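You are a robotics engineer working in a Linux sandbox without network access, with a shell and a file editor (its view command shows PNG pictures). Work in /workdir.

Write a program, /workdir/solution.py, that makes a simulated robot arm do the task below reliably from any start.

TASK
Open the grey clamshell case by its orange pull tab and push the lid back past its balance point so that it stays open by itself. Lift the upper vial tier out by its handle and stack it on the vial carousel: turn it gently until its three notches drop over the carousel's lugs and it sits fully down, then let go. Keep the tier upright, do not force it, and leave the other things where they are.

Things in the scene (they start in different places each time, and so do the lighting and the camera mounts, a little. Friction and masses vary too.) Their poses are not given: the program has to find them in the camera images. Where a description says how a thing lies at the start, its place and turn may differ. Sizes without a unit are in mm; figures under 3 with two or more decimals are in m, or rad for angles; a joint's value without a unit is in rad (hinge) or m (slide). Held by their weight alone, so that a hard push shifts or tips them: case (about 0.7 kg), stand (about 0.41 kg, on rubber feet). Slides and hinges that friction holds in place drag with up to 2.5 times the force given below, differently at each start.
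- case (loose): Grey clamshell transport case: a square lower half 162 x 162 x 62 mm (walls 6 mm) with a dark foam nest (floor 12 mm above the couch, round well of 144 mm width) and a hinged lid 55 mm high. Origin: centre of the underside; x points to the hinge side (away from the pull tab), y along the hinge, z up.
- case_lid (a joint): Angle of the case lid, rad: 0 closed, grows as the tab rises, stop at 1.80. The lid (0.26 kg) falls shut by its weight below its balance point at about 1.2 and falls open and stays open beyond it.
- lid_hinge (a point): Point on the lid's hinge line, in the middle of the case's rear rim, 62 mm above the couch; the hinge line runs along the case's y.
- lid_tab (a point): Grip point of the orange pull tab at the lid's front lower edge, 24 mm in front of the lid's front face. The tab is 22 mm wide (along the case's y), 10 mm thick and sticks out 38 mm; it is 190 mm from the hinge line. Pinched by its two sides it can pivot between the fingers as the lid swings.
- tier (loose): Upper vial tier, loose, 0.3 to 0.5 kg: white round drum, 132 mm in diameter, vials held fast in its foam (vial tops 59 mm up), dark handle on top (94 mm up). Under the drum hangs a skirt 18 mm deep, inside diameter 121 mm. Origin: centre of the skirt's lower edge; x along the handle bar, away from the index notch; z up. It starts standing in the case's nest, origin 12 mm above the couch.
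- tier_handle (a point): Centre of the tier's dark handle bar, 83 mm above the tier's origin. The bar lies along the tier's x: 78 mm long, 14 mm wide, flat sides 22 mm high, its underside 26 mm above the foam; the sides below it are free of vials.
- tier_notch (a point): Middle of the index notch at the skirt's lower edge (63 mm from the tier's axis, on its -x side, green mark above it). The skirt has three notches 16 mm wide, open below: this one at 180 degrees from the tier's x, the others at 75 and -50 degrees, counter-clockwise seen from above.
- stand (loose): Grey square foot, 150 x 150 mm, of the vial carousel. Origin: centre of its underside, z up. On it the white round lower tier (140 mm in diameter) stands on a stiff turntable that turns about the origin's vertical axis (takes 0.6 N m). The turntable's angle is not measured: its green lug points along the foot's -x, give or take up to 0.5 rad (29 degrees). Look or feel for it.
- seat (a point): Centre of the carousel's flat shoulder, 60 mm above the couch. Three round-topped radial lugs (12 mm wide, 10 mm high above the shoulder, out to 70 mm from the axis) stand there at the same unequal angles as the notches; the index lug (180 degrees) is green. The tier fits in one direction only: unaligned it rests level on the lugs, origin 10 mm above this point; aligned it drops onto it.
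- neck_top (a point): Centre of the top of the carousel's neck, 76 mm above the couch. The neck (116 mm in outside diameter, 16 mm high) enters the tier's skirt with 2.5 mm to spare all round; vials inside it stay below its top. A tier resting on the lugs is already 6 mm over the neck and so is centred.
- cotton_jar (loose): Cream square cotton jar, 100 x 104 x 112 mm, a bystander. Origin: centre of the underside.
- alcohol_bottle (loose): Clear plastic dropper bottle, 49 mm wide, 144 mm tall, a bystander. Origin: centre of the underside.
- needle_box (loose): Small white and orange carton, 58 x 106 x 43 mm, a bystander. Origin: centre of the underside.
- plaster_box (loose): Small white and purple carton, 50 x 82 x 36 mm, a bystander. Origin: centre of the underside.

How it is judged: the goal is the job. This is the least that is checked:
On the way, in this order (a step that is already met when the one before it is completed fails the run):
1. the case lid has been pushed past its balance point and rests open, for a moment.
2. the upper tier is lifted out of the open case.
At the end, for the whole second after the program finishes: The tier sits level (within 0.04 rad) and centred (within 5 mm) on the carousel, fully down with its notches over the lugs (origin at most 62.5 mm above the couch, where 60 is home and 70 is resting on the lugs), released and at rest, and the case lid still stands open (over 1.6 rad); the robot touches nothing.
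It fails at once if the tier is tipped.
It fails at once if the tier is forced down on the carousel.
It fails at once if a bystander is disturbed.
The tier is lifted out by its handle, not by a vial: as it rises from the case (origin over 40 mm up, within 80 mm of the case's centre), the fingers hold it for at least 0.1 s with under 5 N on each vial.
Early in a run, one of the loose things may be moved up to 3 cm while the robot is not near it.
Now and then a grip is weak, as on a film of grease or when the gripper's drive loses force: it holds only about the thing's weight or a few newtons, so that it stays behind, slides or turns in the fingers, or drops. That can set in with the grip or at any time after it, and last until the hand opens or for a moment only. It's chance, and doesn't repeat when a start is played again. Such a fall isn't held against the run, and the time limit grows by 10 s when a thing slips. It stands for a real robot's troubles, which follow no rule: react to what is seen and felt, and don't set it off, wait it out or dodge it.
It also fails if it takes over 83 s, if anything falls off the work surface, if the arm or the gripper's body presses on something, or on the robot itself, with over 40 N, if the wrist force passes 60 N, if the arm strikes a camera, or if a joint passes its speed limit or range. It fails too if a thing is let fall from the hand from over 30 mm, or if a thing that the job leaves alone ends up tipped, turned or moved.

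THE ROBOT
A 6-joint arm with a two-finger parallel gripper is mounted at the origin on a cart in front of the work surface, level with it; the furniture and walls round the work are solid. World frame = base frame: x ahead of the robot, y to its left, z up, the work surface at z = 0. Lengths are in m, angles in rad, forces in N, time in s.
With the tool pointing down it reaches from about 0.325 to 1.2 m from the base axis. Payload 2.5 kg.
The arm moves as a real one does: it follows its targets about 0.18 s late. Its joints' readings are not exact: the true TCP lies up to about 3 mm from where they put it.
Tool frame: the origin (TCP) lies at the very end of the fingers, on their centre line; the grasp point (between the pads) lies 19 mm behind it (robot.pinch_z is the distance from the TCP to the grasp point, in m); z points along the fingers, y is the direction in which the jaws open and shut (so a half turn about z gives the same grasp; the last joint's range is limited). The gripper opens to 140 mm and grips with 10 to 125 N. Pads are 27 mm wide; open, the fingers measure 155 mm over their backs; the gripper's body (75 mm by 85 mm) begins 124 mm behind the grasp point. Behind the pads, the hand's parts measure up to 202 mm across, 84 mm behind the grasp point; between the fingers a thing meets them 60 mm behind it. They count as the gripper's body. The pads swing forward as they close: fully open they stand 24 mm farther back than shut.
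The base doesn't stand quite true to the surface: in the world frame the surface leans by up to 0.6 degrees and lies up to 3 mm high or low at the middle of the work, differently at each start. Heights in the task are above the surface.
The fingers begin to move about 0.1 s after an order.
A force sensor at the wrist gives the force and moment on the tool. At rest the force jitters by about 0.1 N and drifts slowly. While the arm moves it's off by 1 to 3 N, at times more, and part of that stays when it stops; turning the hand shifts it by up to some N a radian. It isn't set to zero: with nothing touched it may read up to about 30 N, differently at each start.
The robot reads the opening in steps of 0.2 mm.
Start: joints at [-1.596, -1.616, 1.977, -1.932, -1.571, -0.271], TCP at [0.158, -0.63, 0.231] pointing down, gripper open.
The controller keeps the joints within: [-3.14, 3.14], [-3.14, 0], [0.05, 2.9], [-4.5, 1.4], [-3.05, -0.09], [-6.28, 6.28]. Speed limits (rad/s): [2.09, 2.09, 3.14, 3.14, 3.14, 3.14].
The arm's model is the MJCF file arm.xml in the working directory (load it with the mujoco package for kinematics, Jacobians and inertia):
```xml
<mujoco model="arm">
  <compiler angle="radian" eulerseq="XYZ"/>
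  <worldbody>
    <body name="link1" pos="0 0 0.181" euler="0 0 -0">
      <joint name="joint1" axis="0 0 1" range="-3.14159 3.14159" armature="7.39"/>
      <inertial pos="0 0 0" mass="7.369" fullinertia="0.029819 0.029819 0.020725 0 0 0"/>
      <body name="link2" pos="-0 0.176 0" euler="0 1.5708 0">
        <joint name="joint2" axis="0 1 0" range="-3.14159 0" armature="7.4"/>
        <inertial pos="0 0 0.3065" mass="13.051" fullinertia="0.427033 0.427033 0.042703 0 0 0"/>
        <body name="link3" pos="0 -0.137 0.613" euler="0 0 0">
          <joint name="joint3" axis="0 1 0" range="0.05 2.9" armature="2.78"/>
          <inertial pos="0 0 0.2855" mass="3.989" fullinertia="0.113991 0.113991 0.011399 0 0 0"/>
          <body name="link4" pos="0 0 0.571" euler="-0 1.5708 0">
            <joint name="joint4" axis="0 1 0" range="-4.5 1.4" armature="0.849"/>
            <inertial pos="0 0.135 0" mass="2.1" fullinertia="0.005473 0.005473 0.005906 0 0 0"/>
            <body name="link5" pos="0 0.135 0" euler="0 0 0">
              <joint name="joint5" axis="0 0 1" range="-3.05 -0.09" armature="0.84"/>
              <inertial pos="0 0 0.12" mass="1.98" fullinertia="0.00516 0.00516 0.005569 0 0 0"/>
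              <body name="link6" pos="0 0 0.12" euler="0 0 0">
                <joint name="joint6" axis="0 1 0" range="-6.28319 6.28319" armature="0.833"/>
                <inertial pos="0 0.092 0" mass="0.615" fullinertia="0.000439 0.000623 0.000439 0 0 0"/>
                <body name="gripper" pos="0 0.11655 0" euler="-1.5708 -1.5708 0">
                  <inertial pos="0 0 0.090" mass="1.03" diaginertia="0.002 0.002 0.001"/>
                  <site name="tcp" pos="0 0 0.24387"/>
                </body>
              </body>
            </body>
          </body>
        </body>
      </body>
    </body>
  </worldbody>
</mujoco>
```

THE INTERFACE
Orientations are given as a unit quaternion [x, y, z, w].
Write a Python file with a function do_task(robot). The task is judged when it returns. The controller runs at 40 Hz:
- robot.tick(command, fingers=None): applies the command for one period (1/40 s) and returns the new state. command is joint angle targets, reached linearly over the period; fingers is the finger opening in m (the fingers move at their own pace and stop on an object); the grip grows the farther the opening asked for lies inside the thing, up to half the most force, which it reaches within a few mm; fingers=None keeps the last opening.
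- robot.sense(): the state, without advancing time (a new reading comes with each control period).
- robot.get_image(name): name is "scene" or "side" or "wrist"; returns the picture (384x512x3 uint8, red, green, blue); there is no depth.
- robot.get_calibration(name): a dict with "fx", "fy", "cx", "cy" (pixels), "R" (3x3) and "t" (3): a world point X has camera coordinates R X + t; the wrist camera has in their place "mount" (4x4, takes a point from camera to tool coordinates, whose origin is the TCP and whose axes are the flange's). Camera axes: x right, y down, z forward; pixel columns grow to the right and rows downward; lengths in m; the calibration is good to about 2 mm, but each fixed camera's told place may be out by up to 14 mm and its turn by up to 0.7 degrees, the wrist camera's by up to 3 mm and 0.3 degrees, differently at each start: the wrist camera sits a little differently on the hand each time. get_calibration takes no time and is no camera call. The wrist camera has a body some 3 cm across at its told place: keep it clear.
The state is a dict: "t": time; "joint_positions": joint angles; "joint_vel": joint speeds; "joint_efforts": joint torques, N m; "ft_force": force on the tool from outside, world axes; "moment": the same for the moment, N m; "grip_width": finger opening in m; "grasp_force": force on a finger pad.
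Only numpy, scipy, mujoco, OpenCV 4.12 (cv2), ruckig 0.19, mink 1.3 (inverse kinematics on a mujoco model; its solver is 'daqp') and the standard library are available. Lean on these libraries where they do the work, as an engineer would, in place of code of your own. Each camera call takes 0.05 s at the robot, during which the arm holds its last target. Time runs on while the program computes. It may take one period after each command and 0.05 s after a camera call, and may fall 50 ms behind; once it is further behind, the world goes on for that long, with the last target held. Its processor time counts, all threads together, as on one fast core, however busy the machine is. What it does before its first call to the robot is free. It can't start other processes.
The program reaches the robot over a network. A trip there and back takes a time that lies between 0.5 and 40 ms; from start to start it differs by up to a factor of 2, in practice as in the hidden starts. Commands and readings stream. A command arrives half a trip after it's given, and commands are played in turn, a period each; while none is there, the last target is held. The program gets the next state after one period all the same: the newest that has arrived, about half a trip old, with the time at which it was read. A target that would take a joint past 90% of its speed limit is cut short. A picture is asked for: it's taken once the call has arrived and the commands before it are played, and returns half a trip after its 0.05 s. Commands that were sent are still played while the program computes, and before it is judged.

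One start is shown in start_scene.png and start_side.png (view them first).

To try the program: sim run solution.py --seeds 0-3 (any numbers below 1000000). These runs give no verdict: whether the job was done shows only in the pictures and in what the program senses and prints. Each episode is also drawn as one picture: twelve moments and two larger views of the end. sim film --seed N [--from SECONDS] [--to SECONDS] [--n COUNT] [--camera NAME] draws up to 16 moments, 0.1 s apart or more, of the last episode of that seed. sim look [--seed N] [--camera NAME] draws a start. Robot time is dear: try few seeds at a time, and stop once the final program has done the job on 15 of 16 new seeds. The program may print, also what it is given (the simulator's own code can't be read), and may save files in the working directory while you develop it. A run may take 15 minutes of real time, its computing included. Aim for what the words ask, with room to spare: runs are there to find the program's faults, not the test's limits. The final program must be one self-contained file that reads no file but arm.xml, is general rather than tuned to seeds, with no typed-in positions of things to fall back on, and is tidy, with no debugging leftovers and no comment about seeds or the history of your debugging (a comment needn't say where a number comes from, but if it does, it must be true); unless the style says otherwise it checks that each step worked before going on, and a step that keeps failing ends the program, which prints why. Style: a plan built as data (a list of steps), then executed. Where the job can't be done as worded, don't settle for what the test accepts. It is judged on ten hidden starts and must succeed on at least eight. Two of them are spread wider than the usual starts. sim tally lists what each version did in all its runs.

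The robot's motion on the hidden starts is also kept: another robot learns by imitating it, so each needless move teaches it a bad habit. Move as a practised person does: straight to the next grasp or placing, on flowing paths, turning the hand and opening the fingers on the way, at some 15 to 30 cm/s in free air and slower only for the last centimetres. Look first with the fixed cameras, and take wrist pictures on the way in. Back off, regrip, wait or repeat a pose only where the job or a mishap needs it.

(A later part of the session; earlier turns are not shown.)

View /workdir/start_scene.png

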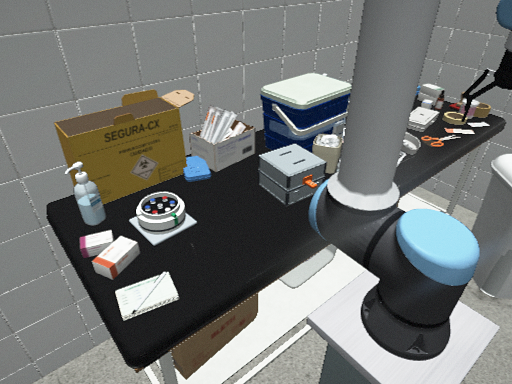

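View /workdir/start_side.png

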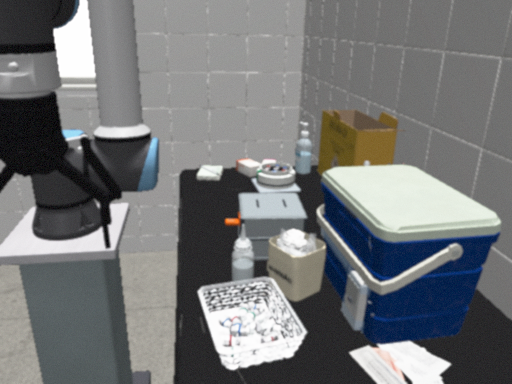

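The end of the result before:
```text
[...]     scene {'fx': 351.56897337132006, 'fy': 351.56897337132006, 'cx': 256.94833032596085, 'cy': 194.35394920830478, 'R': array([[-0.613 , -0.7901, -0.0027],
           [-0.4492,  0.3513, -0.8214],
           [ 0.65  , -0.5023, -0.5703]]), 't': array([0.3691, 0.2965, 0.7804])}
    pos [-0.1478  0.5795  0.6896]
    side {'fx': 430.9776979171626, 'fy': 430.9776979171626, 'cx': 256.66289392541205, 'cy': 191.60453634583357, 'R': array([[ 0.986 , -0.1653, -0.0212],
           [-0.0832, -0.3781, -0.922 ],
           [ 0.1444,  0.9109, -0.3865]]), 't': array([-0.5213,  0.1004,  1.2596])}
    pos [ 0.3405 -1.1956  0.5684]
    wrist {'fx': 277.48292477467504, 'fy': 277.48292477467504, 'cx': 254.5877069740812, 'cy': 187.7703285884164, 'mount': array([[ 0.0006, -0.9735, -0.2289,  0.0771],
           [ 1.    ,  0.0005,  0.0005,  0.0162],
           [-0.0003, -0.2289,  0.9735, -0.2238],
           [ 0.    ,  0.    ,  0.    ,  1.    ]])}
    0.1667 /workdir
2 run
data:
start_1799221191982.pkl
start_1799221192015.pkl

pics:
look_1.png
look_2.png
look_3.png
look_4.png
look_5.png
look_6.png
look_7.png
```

```bash
cd /workdir; cat > dev/probe.py <<'E'
import pickle, time
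def do_task(robot):
    d={n:(robot.get_image(n),robot.get_calibration(n)) for n in ('scene','side')}
    pickle.dump(d,open('data/start_%d.pkl'%(time.time()*1000),'wb'))
E
for s in $(seq 2 15); do sim run dev/probe.py --seeds $s >/dev/null; done; i=0; for f in $(ls data/start_*); do mv $f data/s$i.pkl; i=$((i+1)); done
cat > dev/top.py <<'E'
import pickle,cv2,numpy as np,mujoco
np.set_printoptions(precision=3,suppress=True)
m=mujoco.MjModel.from_xml_path('arm.xml');d=mujoco.MjData(m);d.qpos[:]=[-1.596, -1.616, 1.977, -1.932, -1.571, -0.271];mujoco.mj_forward(m,d);print(d.site_xpos,d.site_xmat.reshape(3,3))
def rect(im,c,z):
    X,Y=np.meshgrid(np.arange(1.1,0.3,-.003),np.arange(.7,-.5,-.003),indexing='ij')
    P=np.stack([X,Y,0*X+z],-1)@c['R'].T+c['t']
    o=cv2.remap(im,(P[...,0]/P[...,2]*c['fx']+c['cx']).astype('f4'),(P[...,1]/P[...,2]*c['fy']+c['cy']).astype('f4'),1)
    for x in np.arange(.4,1.1,.1): o[int((1.1-x)/.003),::4]=(255,255,0)
    for y in np.arange(-.4,.7,.1): o[::4,int((.7-y)/.003)]=(255,255,0) if abs(y)>.01 else (255,0,0)
    return o[...,::-1]
D=[pickle.load(open(f'data/s{i}.pkl','rb')) for i in range(16)]
g=lambda L:np.vstack([np.hstack(L[i:i+4]) for i in range(0,16,4)])
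cv2.imwrite('m.png',g([rect(*d['scene'],0.06) for d in D]))
cv2.imwrite('m2.png',g([d['side'][0][80:340,100:420,::-1] for d in D]))
E
python dev/top.py
```

View /workdir/m.png

View /workdir/m2.png

```text
[[ 0.158 -0.631  0.231]] [[ 0.243 -0.97  -0.   ]
 [-0.97  -0.243 -0.   ]
 [ 0.     0.    -1.   ]]
```

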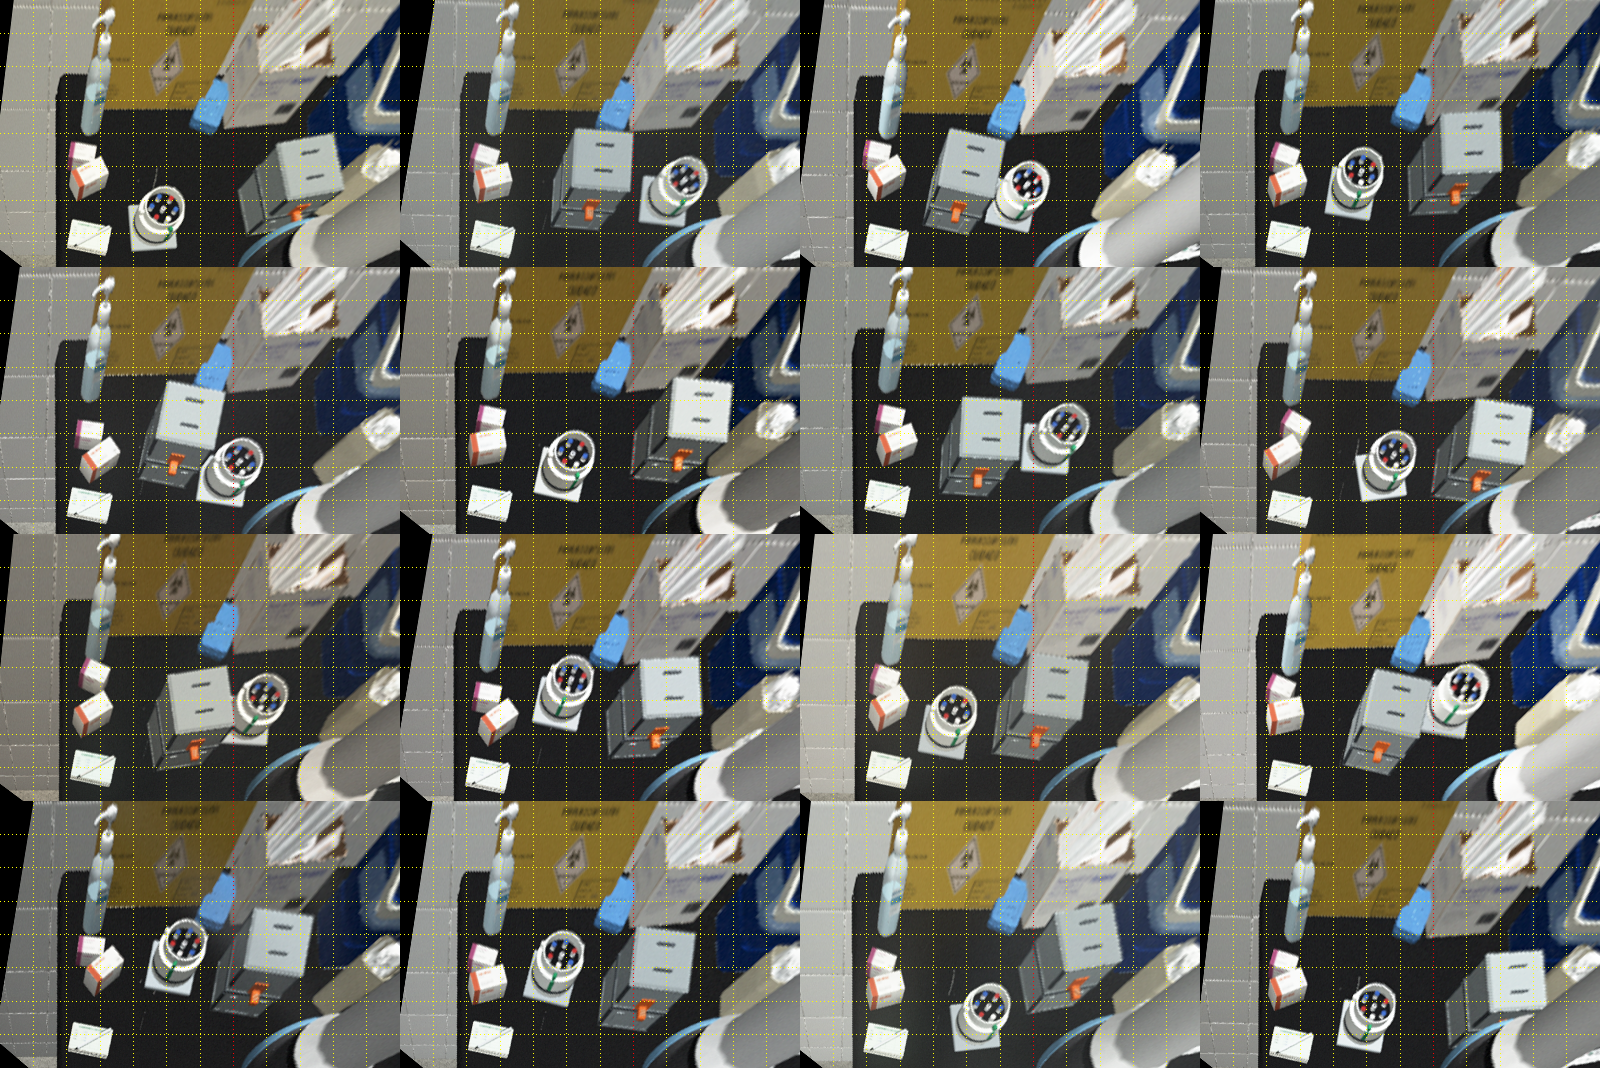

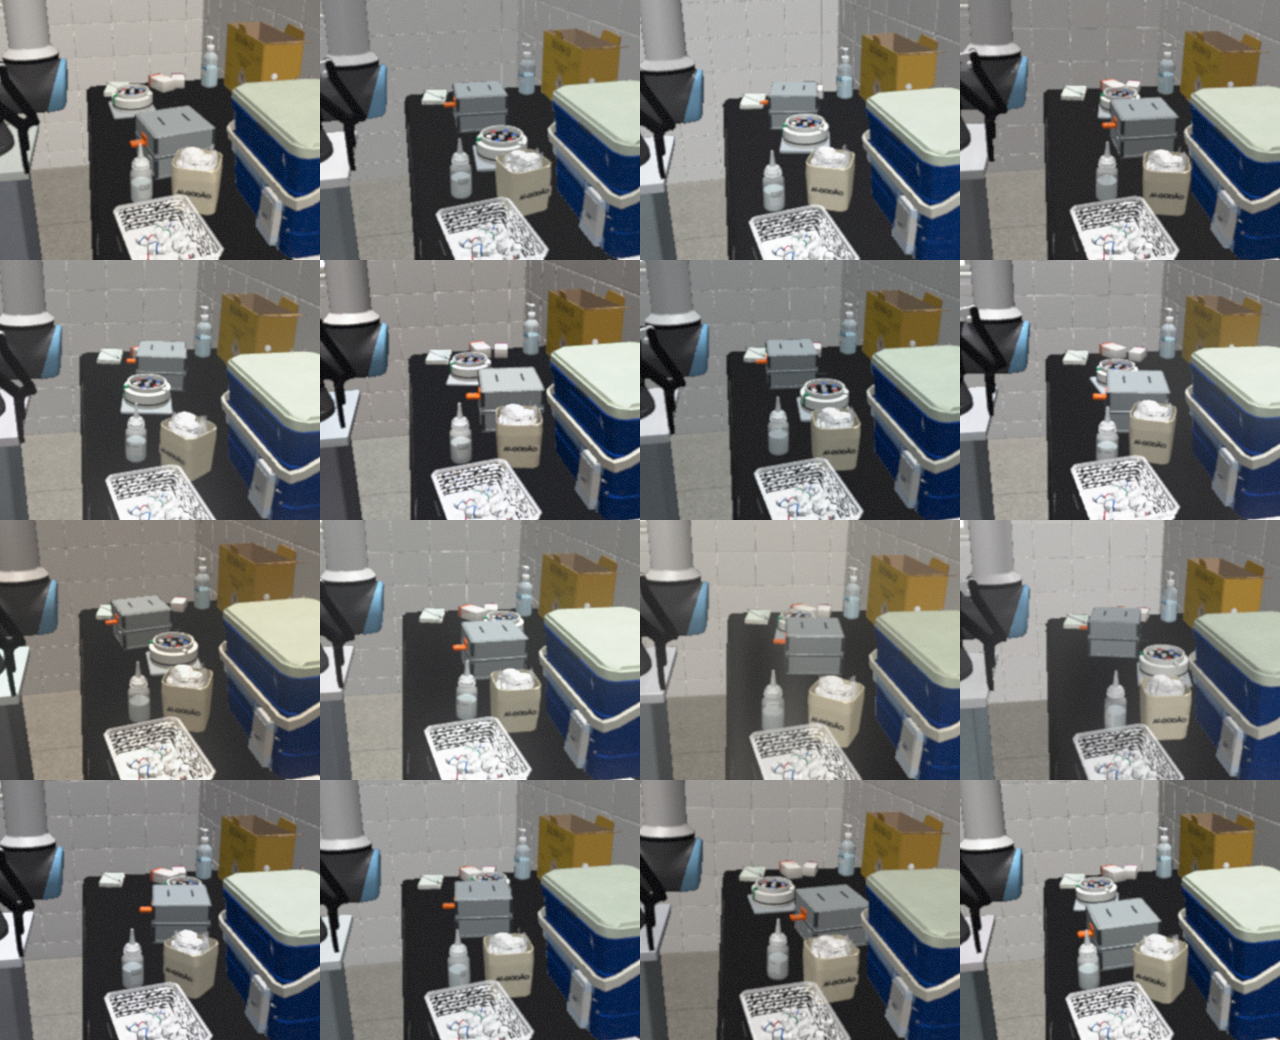

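```bash
cd /workdir; cat > dev/survey.py <<'E'
import pickle,time,numpy as np,mujoco,mink
from scipy.spatial.transform import Rotation as Rot
m=mujoco.MjModel.from_xml_path('arm.xml')
cfg=mink.Configuration(m); task=mink.FrameTask('tcp','site',1.,1.)
def ik(p):
    R=Rot.from_euler('Z',p[3]).as_matrix()@np.diag([1,-1,-1.])
    task.set_target(mink.SE3.from_rotation_and_translation(mink.SO3.from_matrix(R),p[:3]))
    for _ in range(3): cfg.integrate_inplace(mink.solve_ik(cfg,[task],1.,'daqp',1e-9),1.)
    return cfg.q.copy()
def do_task(robot):
    log=[];ims=[]
    s=robot.sense(); cfg.update(s['joint_positions'])
    T=cfg.get_transform_frame_to_world('tcp','site').as_matrix()
    cur=np.r_[T[:3,3],np.arctan2(T[1,0],T[0,0])]
    def shot(n='wrist'):
        a=robot.sense(); im=robot.get_image(n); b=robot.sense()
        ims.append((n,im,robot.get_calibration(n),a,b,len(log)))
    def go(p,T,f=None,shots=(),hold=16):
        nonlocal cur
        n=int(T*40);p=np.array(p)
        for i in range(1,n+hold):
            u=min(1,i/n);u=u**3*(10-15*u+6*u*u)
            q=ik(cur+(p-cur)*u); log.append((q,f,robot.tick(q,f)))
            if i in shots: shot()
        cur=p
    go([.45,-.25,.3,0],2.5,hold=1)
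    shot('scene')
    go([.47,-.1,.28,0],1);shot();shot('scene');shot('side')
    go([.47,.2,.28,0],1.5,shots=(20,30,40));shot();shot('scene')
    go([.50,.2,.18,0],1,f=.05);shot()
    go([.50,-.1,.18,0],1.5,f=.05);shot()
    go([.50,-.1,.25,0],.5,f=.014);shot()
    pickle.dump((log,ims),open('data/survey_%d.pkl'%(time.time()*1000),'wb'))
E
sim run dev/survey.py --seeds 0-1; i=0; for f in $(ls data/survey_*); do mv $f data/v$i.pkl; i=$((i+1)); done
python -c "
import pickle,cv2,numpy as np
for k in (0,1):
  log,ims=pickle.load(open(f'data/v{k}.pkl','rb'))
  L=[i[1][...,::-1] for i in ims]; print(len(L),[(round(i[3]['t'],3),round(i[4]['t'],3),round(log[min(i[5],len(log)-1)][2]['t'],3)) for i in ims])
  cv2.imwrite(f'm{k}.png',np.vstack([np.hstack(L[i:i+4]) for i in (0,4,8)]))
"
```

View /workdir/m0.png

View /workdir/m1.png

```text
seed 0: ran (11.9 s)
  peaks (forces smoothed over 0.04 s; joint_speed as a share of its limit): {'wrist_N': 1.7, 'joint_speed': 0.35}
seed 1: ran (11.87 s)
  peaks (forces smoothed over 0.04 s; joint_speed as a share of its limit): {'wrist_N': 1.58, 'joint_speed': 0.35}
seed 0 drawn, picture: /workdir/pics/film_18_0.png
seed 1 drawn, picture: /workdir/pics/film_18_1.png
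2 run
12 [(2.5, 2.567, 2.592), (3.942, 4.0, 4.133), (4.0, 4.058, 4.133), (4.058, 4.108, 4.133), (4.608, 4.675, 4.7), (4.925, 4.983, 5.008), (5.233, 5.3, 5.325), (6.175, 6.233, 6.317), (6.233, 6.292, 6.317), (7.667, 7.725, 7.75), (9.6, 9.667, 9.692), (10.542, 10.6, 10.542)]
12 [(2.5, 2.567, 2.592), (3.942, 4.0, 4.133), (4.0, 4.058, 4.133), (4.058, 4.108, 4.133), (4.608, 4.667, 4.692), (4.917, 4.975, 5.0), (5.225, 5.283, 5.308), (6.158, 6.225, 6.3), (6.225, 6.275, 6.3), (7.65, 7.708, 7.733), (9.583, 9.642, 9.667), (10.517, 10.575, 10.517)]
```

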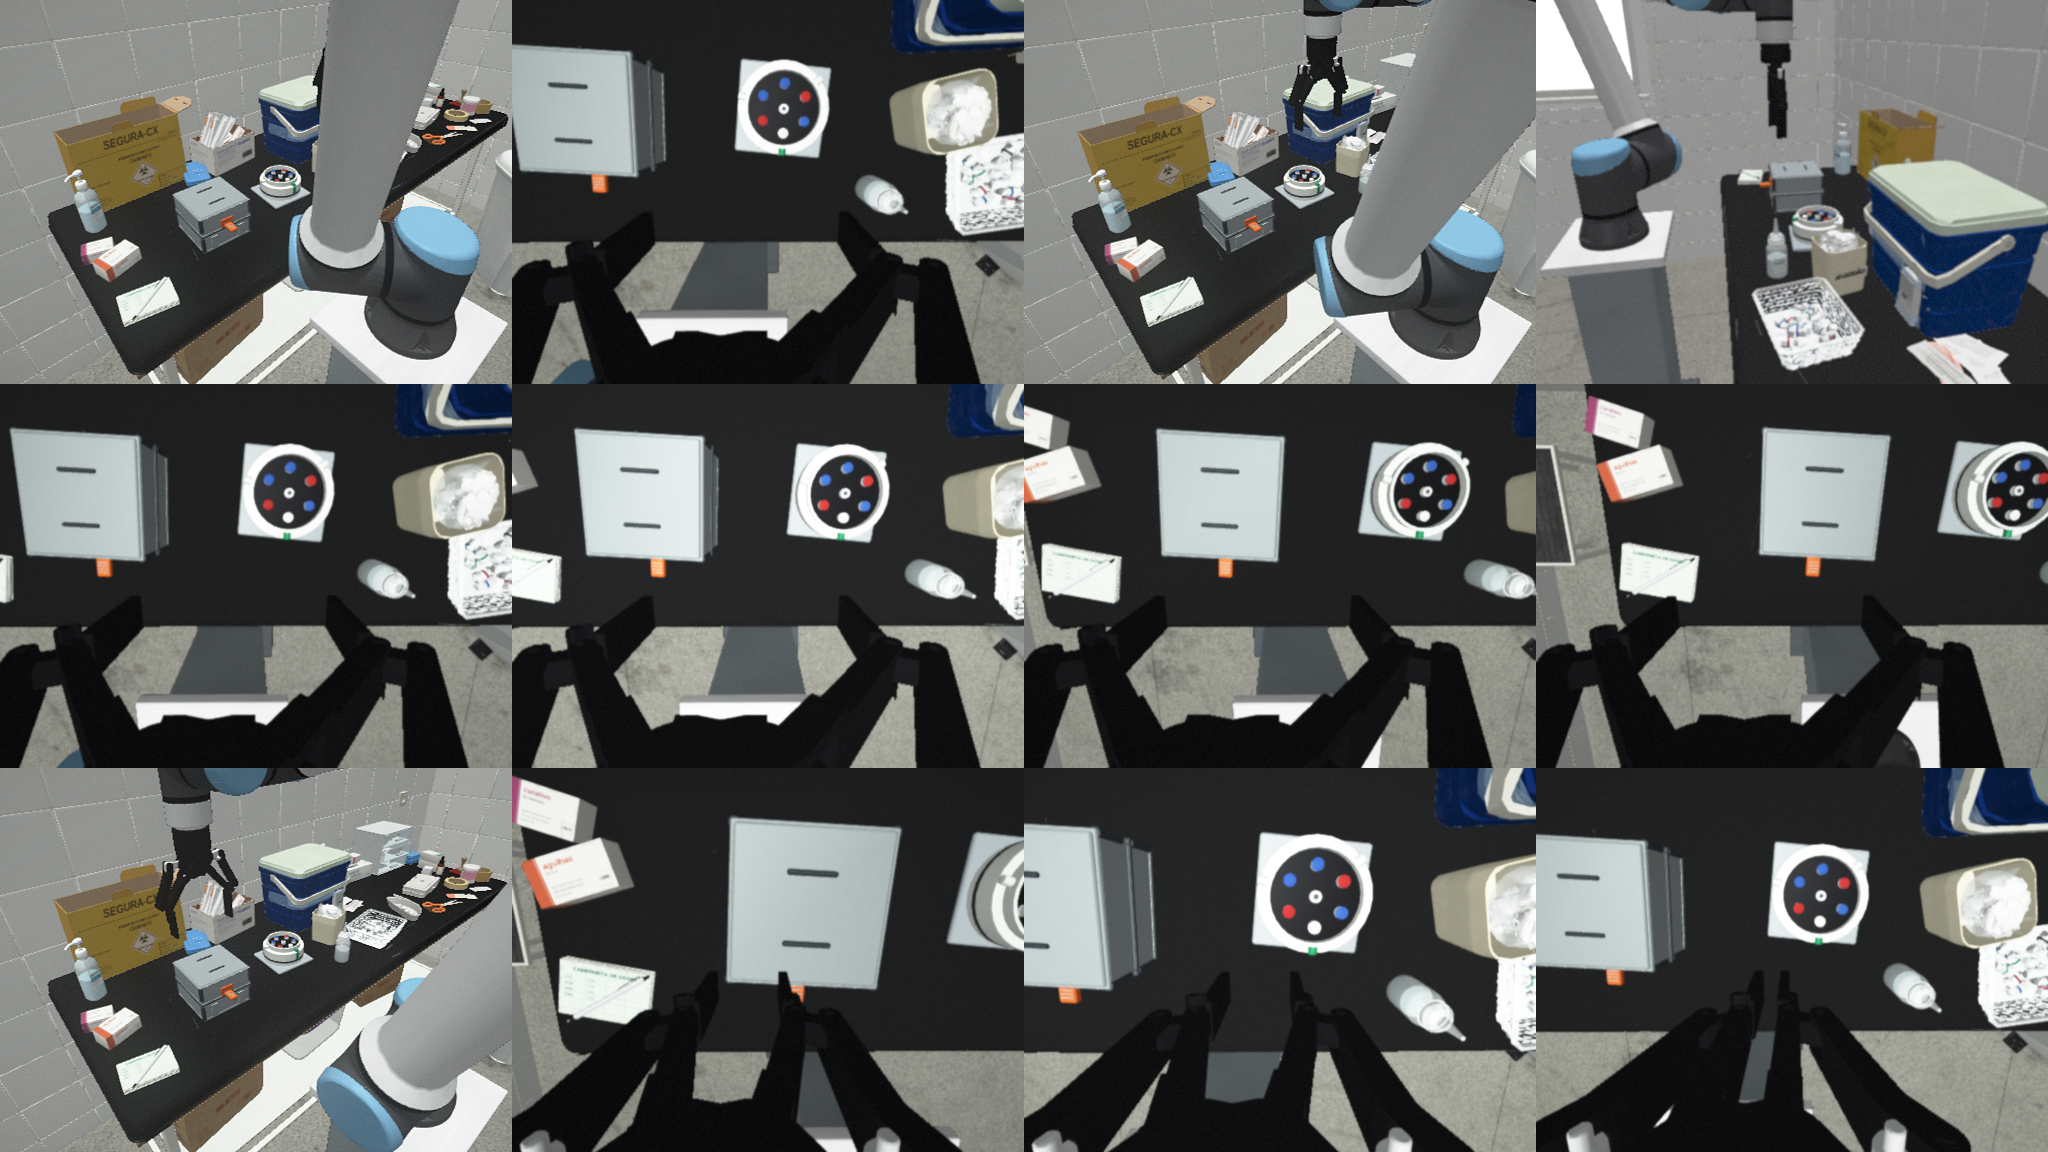

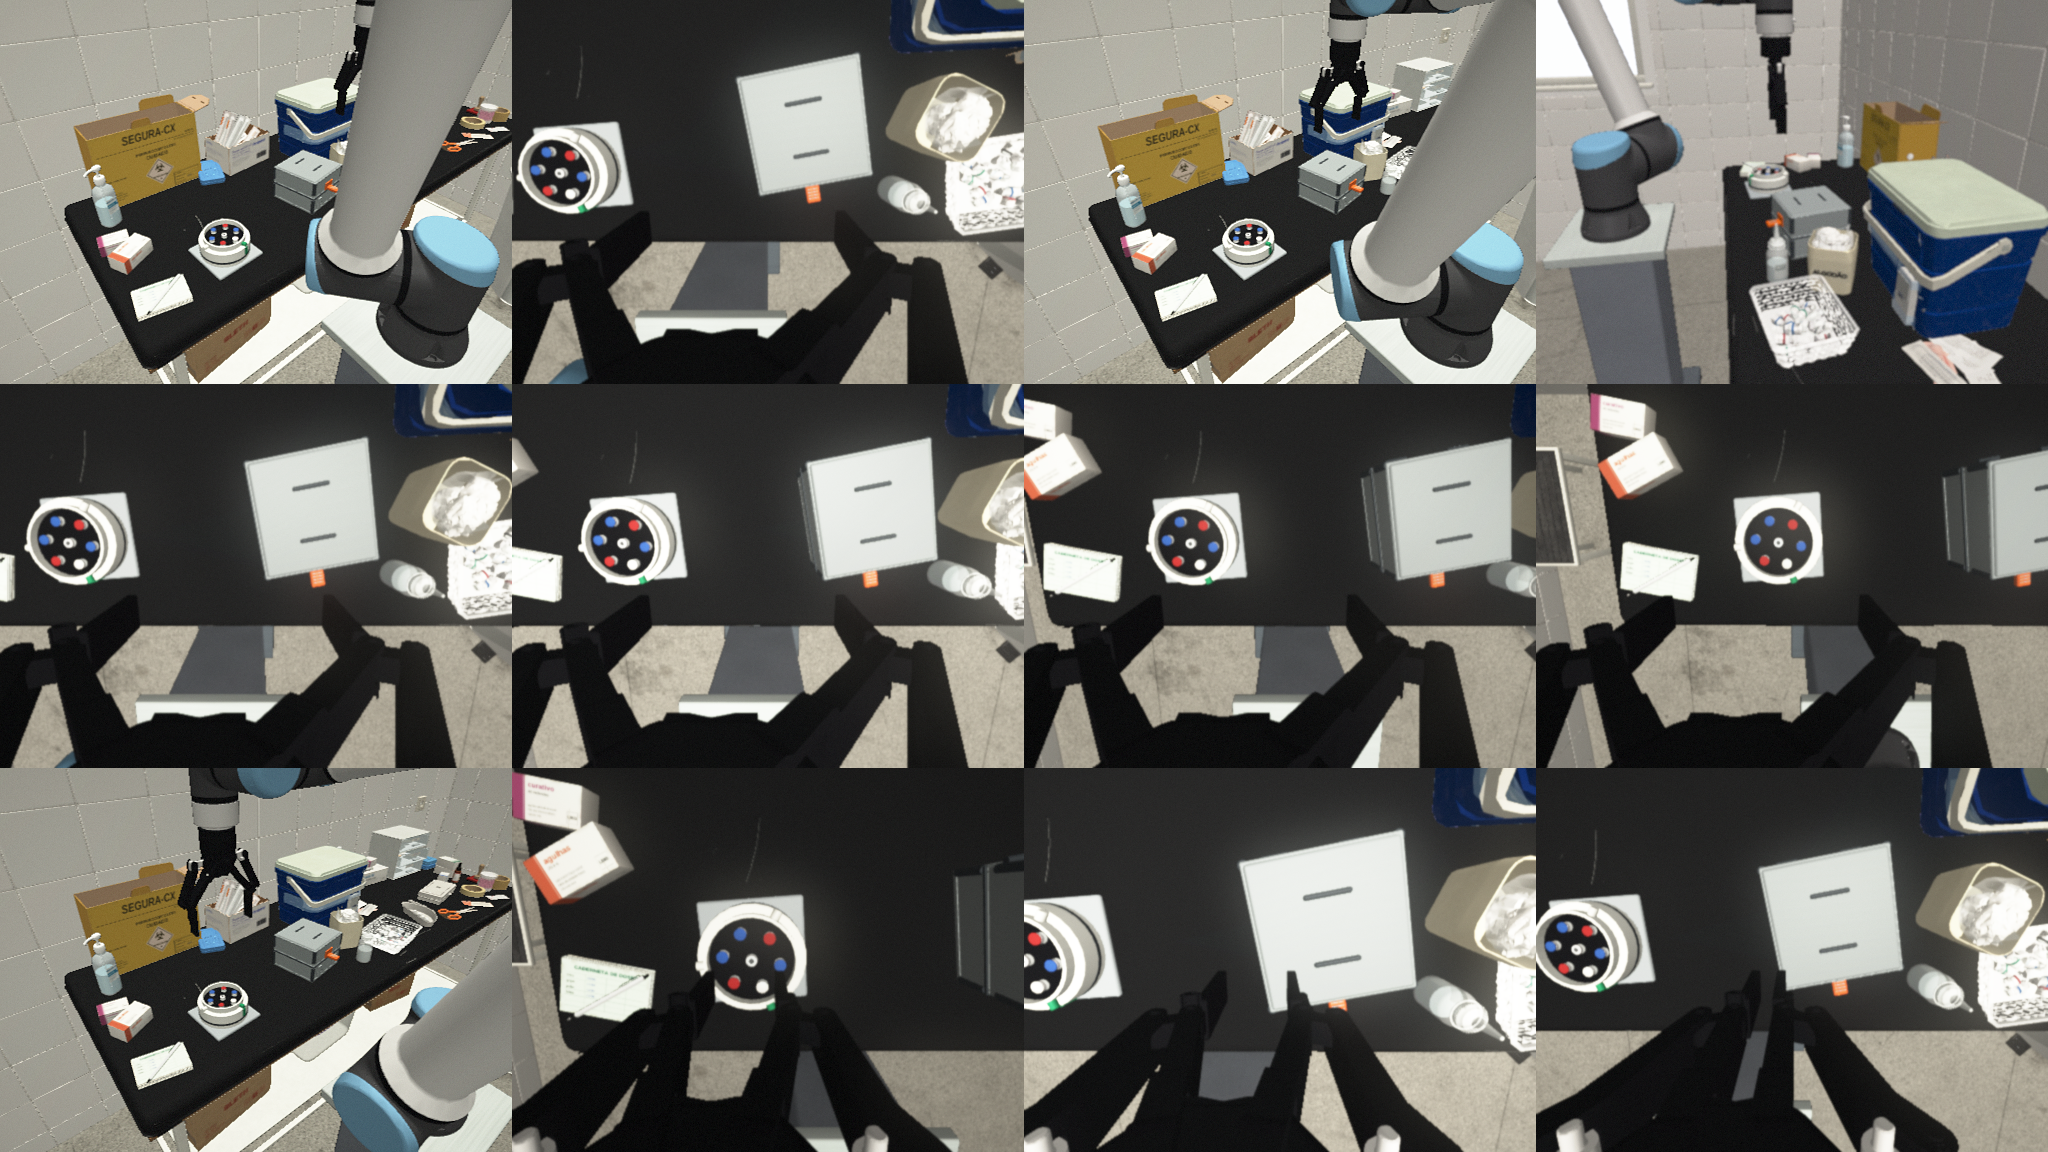

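```bash
cd /workdir; cat > dev/a.py <<'E'
import pickle,cv2,numpy as np
from scipy.optimize import least_squares
from scipy.signal import lfilter
np.set_printoptions(precision=4,suppress=True,linewidth=150)
l0,i0=pickle.load(open('data/v0.pkl','rb'));l1,i1=pickle.load(open('data/v1.pkl','rb'))
def cr(im,x,y,r=80): return cv2.resize(im[y-r:y+r,x-r:x+r,::-1],(640,640),interpolation=cv2.INTER_CUBIC)
cv2.imwrite('m.png',np.vstack([np.hstack([cr(i0[10][1],290,125),cr(i0[6][1],402,108),cr(i0[9][1],300,140,110)]),np.hstack([cr(i1[7][1],242,158),cr(i1[1][1],80,168),cr(i0[0][1],250,200,90)])]))
for log in (l0,l1):
    n=100
    t=np.array([l[2]['t'] for l in log[:n]]);q=np.array([l[2]['joint_positions'] for l in log[:n]]);c=np.array([l[0] for l in log[:n]])
    print(t[:6], np.diff(t).std())
    tt=np.arange(0,2.6,.001)
    def f(p,j):
        u=np.interp(tt-p[0],np.arange(1,n+1)/40,c[:,j])-c[0,j]
        for tau in p[1:]:
            a=np.exp(-.001/abs(tau));u=lfilter([1-a],[1,-a],u)
        return np.interp(t,tt,u)+c[0,j]-q[:,j]
    for j in (0,1,2):
        r=least_squares(f,[.05,.1,.03],args=(j,));print(r.x,r.fun.std())
    print('rest err',log[-1][2]['joint_positions']-log[-1][0], np.std([l[2]['joint_positions'] for l in log[-4:]],0))
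    F=np.array([l[2]['ft_force'] for l in log]);print((F-F[0])[::16].round(1).T)
    print([l[2]['grip_width'] for l in log if l[1]==.05][:40])
E
python dev/a.py
```

View /workdir/m.png

```text
[0.025 0.05  0.075 0.1   0.125 0.15 ] 1.078914668558579e-16
[0.0289 0.1103 0.0477] 2.1782329261255457e-05
[0.0215 0.0949 0.0706] 2.3122606279035822e-05
[0.0266 0.1115 0.049 ] 2.3519860647583843e-05
rest err [ 0.      0.0004  0.001  -0.0017 -0.     -0.    ] [0.     0.0002 0.0004 0.0006 0.     0.    ]
[[ 0.  -0.8 -1.6 -1.3 -1.9 -1.9 -2.9 -3.1 -2.9 -3.2 -3.  -3.1 -3.4 -3.5 -3.1 -3.6 -3.2 -2.9 -2.7 -3.6 -3.2 -3.3 -3.1 -3.7 -3. ]
 [ 0.  -0.5 -0.6 -0.3  0.7 -0.2 -0.9 -2.9 -1.3 -1.  -1.7 -1.5 -3.5 -0.6 -1.2 -1.7 -1.5 -1.4 -1.1  0.1 -2.5 -2.9 -1.5 -1.6 -1.7]
 [ 0.   0.1 -0.  -0.2  0.7 -0.6 -0.4  0.2 -0.4 -0.3 -0.1 -0.1 -0.6  0.3 -0.1 -0.   0.  -0.5 -0.3  0.5 -0.9  0.4 -0.1 -1.6  0.9]]
[0.14007999999999998, 0.14007999999999998, 0.14007999999999998, 0.14007999999999998, 0.137608, 0.132046, 0.126072, 0.119686, 0.113506, 0.10732599999999999, 0.10094, 0.09476, 0.08857999999999999, 0.082194, 0.076014, 0.069834, 0.063448, 0.057268, 0.051705999999999995, 0.050263999999999996, 0.050058, 0.050058, 0.050058, 0.050058, 0.050058, 0.050058, 0.050058, 0.050058, 0.050058, 0.050058, 0.050058, 0.050058, 0.050058, 0.050058, 0.050058, 0.050058, 0.050058, 0.050058, 0.050058, 0.050058]
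[0.025 0.05  0.075 0.1   0.125 0.15 ] 1.078914668558579e-16
[0.0288 0.1103 0.0478] 2.1835313481898087e-05
[0.0213 0.0945 0.0711] 2.3064128284241446e-05
[0.0265 0.1114 0.0492] 2.3699171545981245e-05
rest err [ 0.      0.0004  0.001  -0.0017  0.     -0.    ] [0.     0.0002 0.0004 0.0006 0.     0.    ]
[[ 0.  -0.4 -0.3 -0.4  0.4  1.   0.8  0.1  1.   0.4  0.5  1.   0.4  0.9  0.3  0.5 -0.3  0.3  0.6  0.6  0.5  0.5  0.5  0.8  1. ]
 [ 0.   0.1  0.   0.7  2.5  2.6  2.7  1.5  3.1  2.8  2.3  2.   1.2  3.7  2.3  2.9  2.7  2.1  2.5  4.3  3.6  1.1  2.5  2.3  2. ]
 [ 0.   0.3 -0.4  0.3 -0.6 -0.2  0.2  0.3 -0.5 -0.5 -0.1  0.1  0.2  0.3  0.3  0.6  0.6 -0.1  0.3 -0.6 -0.7 -0.8 -0.1 -1.5  1.4]]
[0.14007999999999998, 0.14007999999999998, 0.14007999999999998, 0.14007999999999998, 0.137608, 0.132046, 0.126072, 0.119686, 0.113506, 0.10732599999999999, 0.10094, 0.09476, 0.08857999999999999, 0.082194, 0.076014, 0.069834, 0.063448, 0.057268, 0.051705999999999995, 0.050263999999999996, 0.050058, 0.050058, 0.050058, 0.050058, 0.050058, 0.050058, 0.050058, 0.050058, 0.050058, 0.050058, 0.050058, 0.050058, 0.050058, 0.050058, 0.050058, 0.050058, 0.050058, 0.050058, 0.050058, 0.050058]
```

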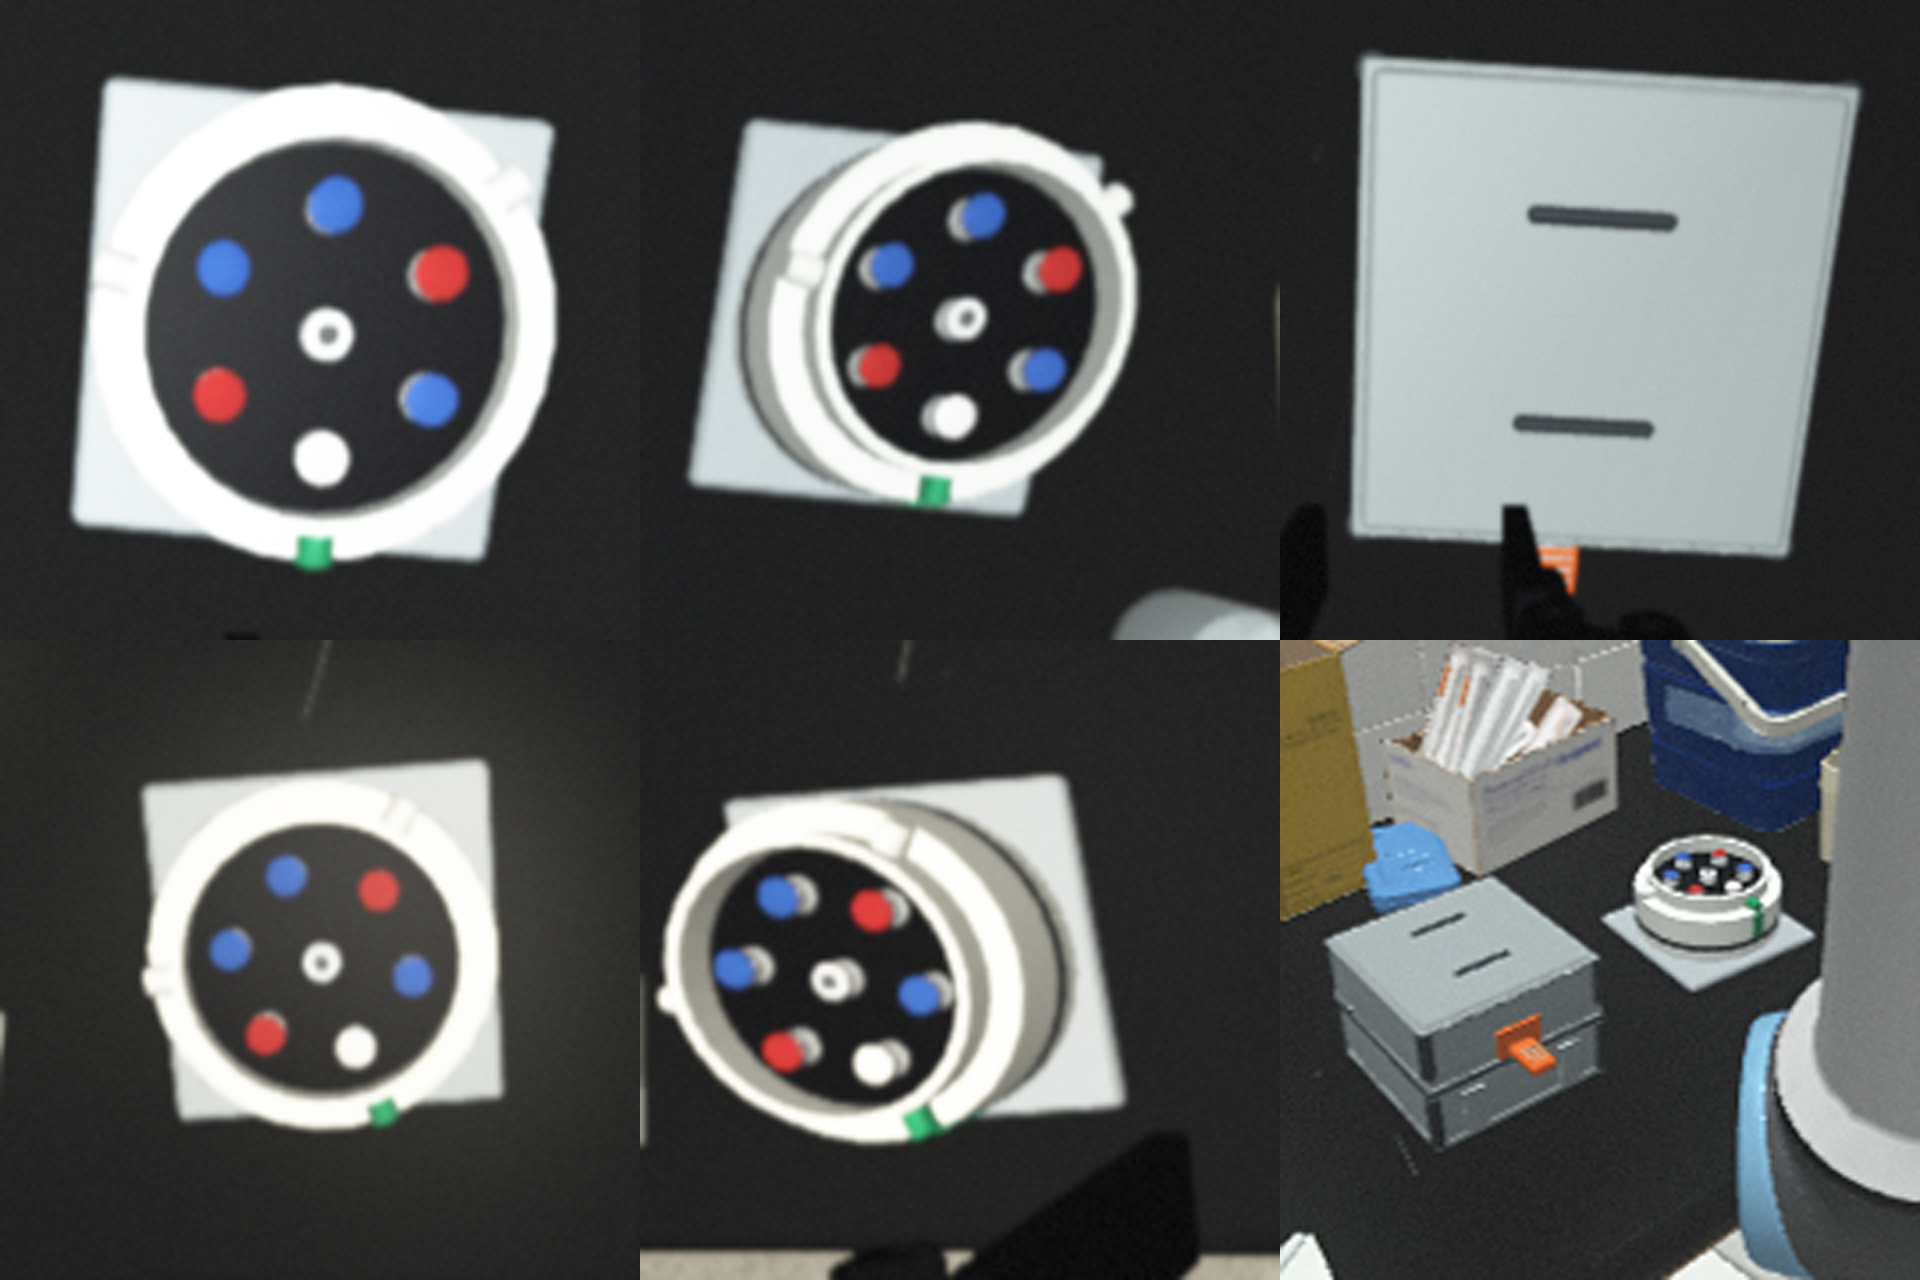

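```bash
cd /workdir; cat > dev/c.py <<'E'
import pickle,cv2,numpy as np,mujoco
np.set_printoptions(precision=4,suppress=True,linewidth=170)
m=mujoco.MjModel.from_xml_path('arm.xml');d=mujoco.MjData(m)
def fk(q):
    d.qpos[:]=q;mujoco.mj_kinematics(m,d);T=np.eye(4);T[:3,:3]=d.site_xmat.reshape(3,3);T[:3,3]=d.site_xpos[0];return T
def Kof(c): return np.array([[c['fx'],0,c['cx']],[0,c['fy'],c['cy']],[0,0,1]])
def Pm(c,q=None):
    if 'mount' in c: return Kof(c)@np.linalg.inv(fk(q)@c['mount'])[:3]
    return Kof(c)@np.c_[c['R'],c['t']]
def plan(im,P,x,y,z,h,res,yaw=0):
    n=int(2*h/res);c,s=np.cos(yaw),np.sin(yaw)
    A=np.array([[c,-s,x],[s,c,y],[0,0,z],[0,0,1]])@np.array([[0,-res,h],[-res,0,h],[0,0,1]])
    return cv2.warpPerspective(im,P@A,(n,n),flags=cv2.INTER_CUBIC|cv2.WARP_INVERSE_MAP)
def tri(Ps,uv):
    A=np.vstack([[u*P[2]-P[0],v*P[2]-P[1]] for P,(u,v) in zip(Ps,uv)]);return np.linalg.lstsq(A[:,:3],-A[:,3],rcond=None)[0]
def proj(P,X): h=np.atleast_2d(X)@P[:,:3].T+P[:,3];return h[:,:2]/h[:,2:]
E
cat > dev/a.py <<'E'
from c import *
from scipy.optimize import least_squares
for k,guess in ((0,(.6,-.11)),(1,(.52,.24))):
    log,ims=pickle.load(open(f'data/v{k}.pkl','rb'))
    T=np.array([l[2]['t'] for l in log]);Q=np.array([l[2]['joint_positions'] for l in log])
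    obs=[]
    for j,(n,im,c,a,b,i) in enumerate(ims):
        if n!='wrist':continue
        f=im.astype('f4');P=Pm(c,b['joint_positions']);pts=[]
        for ch in (f[...,0]-np.maximum(f[...,1],f[...,2]),f[...,2]-f[...,0]):
            N,L,st,ce=cv2.connectedComponentsWithStats((ch>60).astype('u1'))
            for l in range(1,N):
                if 30<st[l,4]<200 and np.linalg.norm(ce[l]-proj(P,[*guess,.07])[0])<60: pts.append(ce[l])
        if len(pts)==5:
            pts=np.array(pts);cc=pts.mean(0);an=np.arctan2(-(pts-cc)[:,0],-(pts-cc)[:,1]);obs.append((j,pts[np.argsort(an)],c,a,b))
    ang=np.radians([-120,-60,0,60,120])
    def res(p):
        X=np.c_[p[0]+p[4]*np.cos(ang+p[3]),p[1]+p[4]*np.sin(ang+p[3]),0*ang+p[2]]
        return np.concatenate([(proj(Pm(c,b['joint_positions']+b['joint_vel']*p[5]),X)-u).ravel() for j,u,c,a,b in obs])
    r=least_squares(res,[*guess,.07,0,.035,0]);print(r.x,r.fun.std(),[o[0] for o in obs]);print(r.fun.reshape(len(obs),-1).round(2))
log,ims=pickle.load(open(f'data/v0.pkl','rb'))
L=[]
for j in (6,7,9):
    n,im,c,a,b,i=ims[j];o=plan(im,Pm(c,b['joint_positions']-.04*b['joint_vel']),.57,.17,.117,.15,.0005);o[::100,::3]=255;o[::3,::100]=255;L.append(o[...,::-1])
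cv2.imwrite('m.png',np.hstack(L))
# tab
Ps=[];uv=[]
for j in (1,7,10,11):
    n,im,c,a,b,i=ims[j];f=im.astype('f4');M=(f[...,0]-f[...,2]>90)&(f[...,1]-f[...,2]>20);M[:150]=0;M[260:]=0;M[:,:40]=0;M[:,300:]=0
    ys,xs=np.nonzero(M);Ps.append(Pm(c,b['joint_positions']));uv.append((xs[ys>=ys.max()-4].mean(),ys.max()))
print(uv,tri(Ps,uv))
E
python dev/a.py
```

View /workdir/m.png

```text
[ 0.5679 -0.1388  0.0996 -0.0237  0.0339 -0.0536] 1.4639551534784665 [1, 4, 5, 6, 7]
[[-1.14 -0.82 -1.11 -0.79 -1.14 -0.68 -1.01 -0.84 -1.18 -0.84]
 [ 0.6  -0.79  0.69 -0.83  0.67 -0.84  0.72 -0.86  0.86 -0.97]
 [ 2.24 -0.97  2.24 -0.76  2.31 -0.87  2.3  -0.77  2.34 -0.93]
 [-2.74  1.17 -2.85  1.27 -2.94  1.26 -2.92  1.17 -2.83  1.17]
 [ 1.17  1.41  1.3   1.24  0.86  1.35  0.75  1.29  0.81  1.24]]
[ 0.4886  0.204   0.0732  0.377   0.036  -0.0467] 4.0023626374144365 [1, 4, 5, 6, 7, 11]
[[  2.76 -12.2    2.81 -12.65   2.56 -12.67   2.33 -12.22   2.51 -11.92]
 [ -0.85   2.35  -0.87   2.46  -0.89   2.47  -1.01   2.34  -0.89   2.33]
 [  0.02   2.38  -0.     2.39   0.01   2.55   0.02   2.34   0.04   2.2 ]
 [  0.39   2.46   0.48   2.54   0.4    2.56   0.5    2.46   0.43   2.17]
 [ -0.78   2.5   -0.66   2.47  -0.6    2.72  -0.55   2.5   -0.49   2.35]
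 [ -1.35   2.47  -1.46   2.58  -1.57   2.53  -1.51   2.54  -1.32   2.33]]
[(np.float64(87.92537313432835), np.int64(192)), (np.float64(276.3666666666667), np.int64(192)), (np.float64(47.09836065573771), np.int64(235)), (np.float64(78.71621621621621), np.int64(216))] [0.4388 0.1487 0.0742]
```

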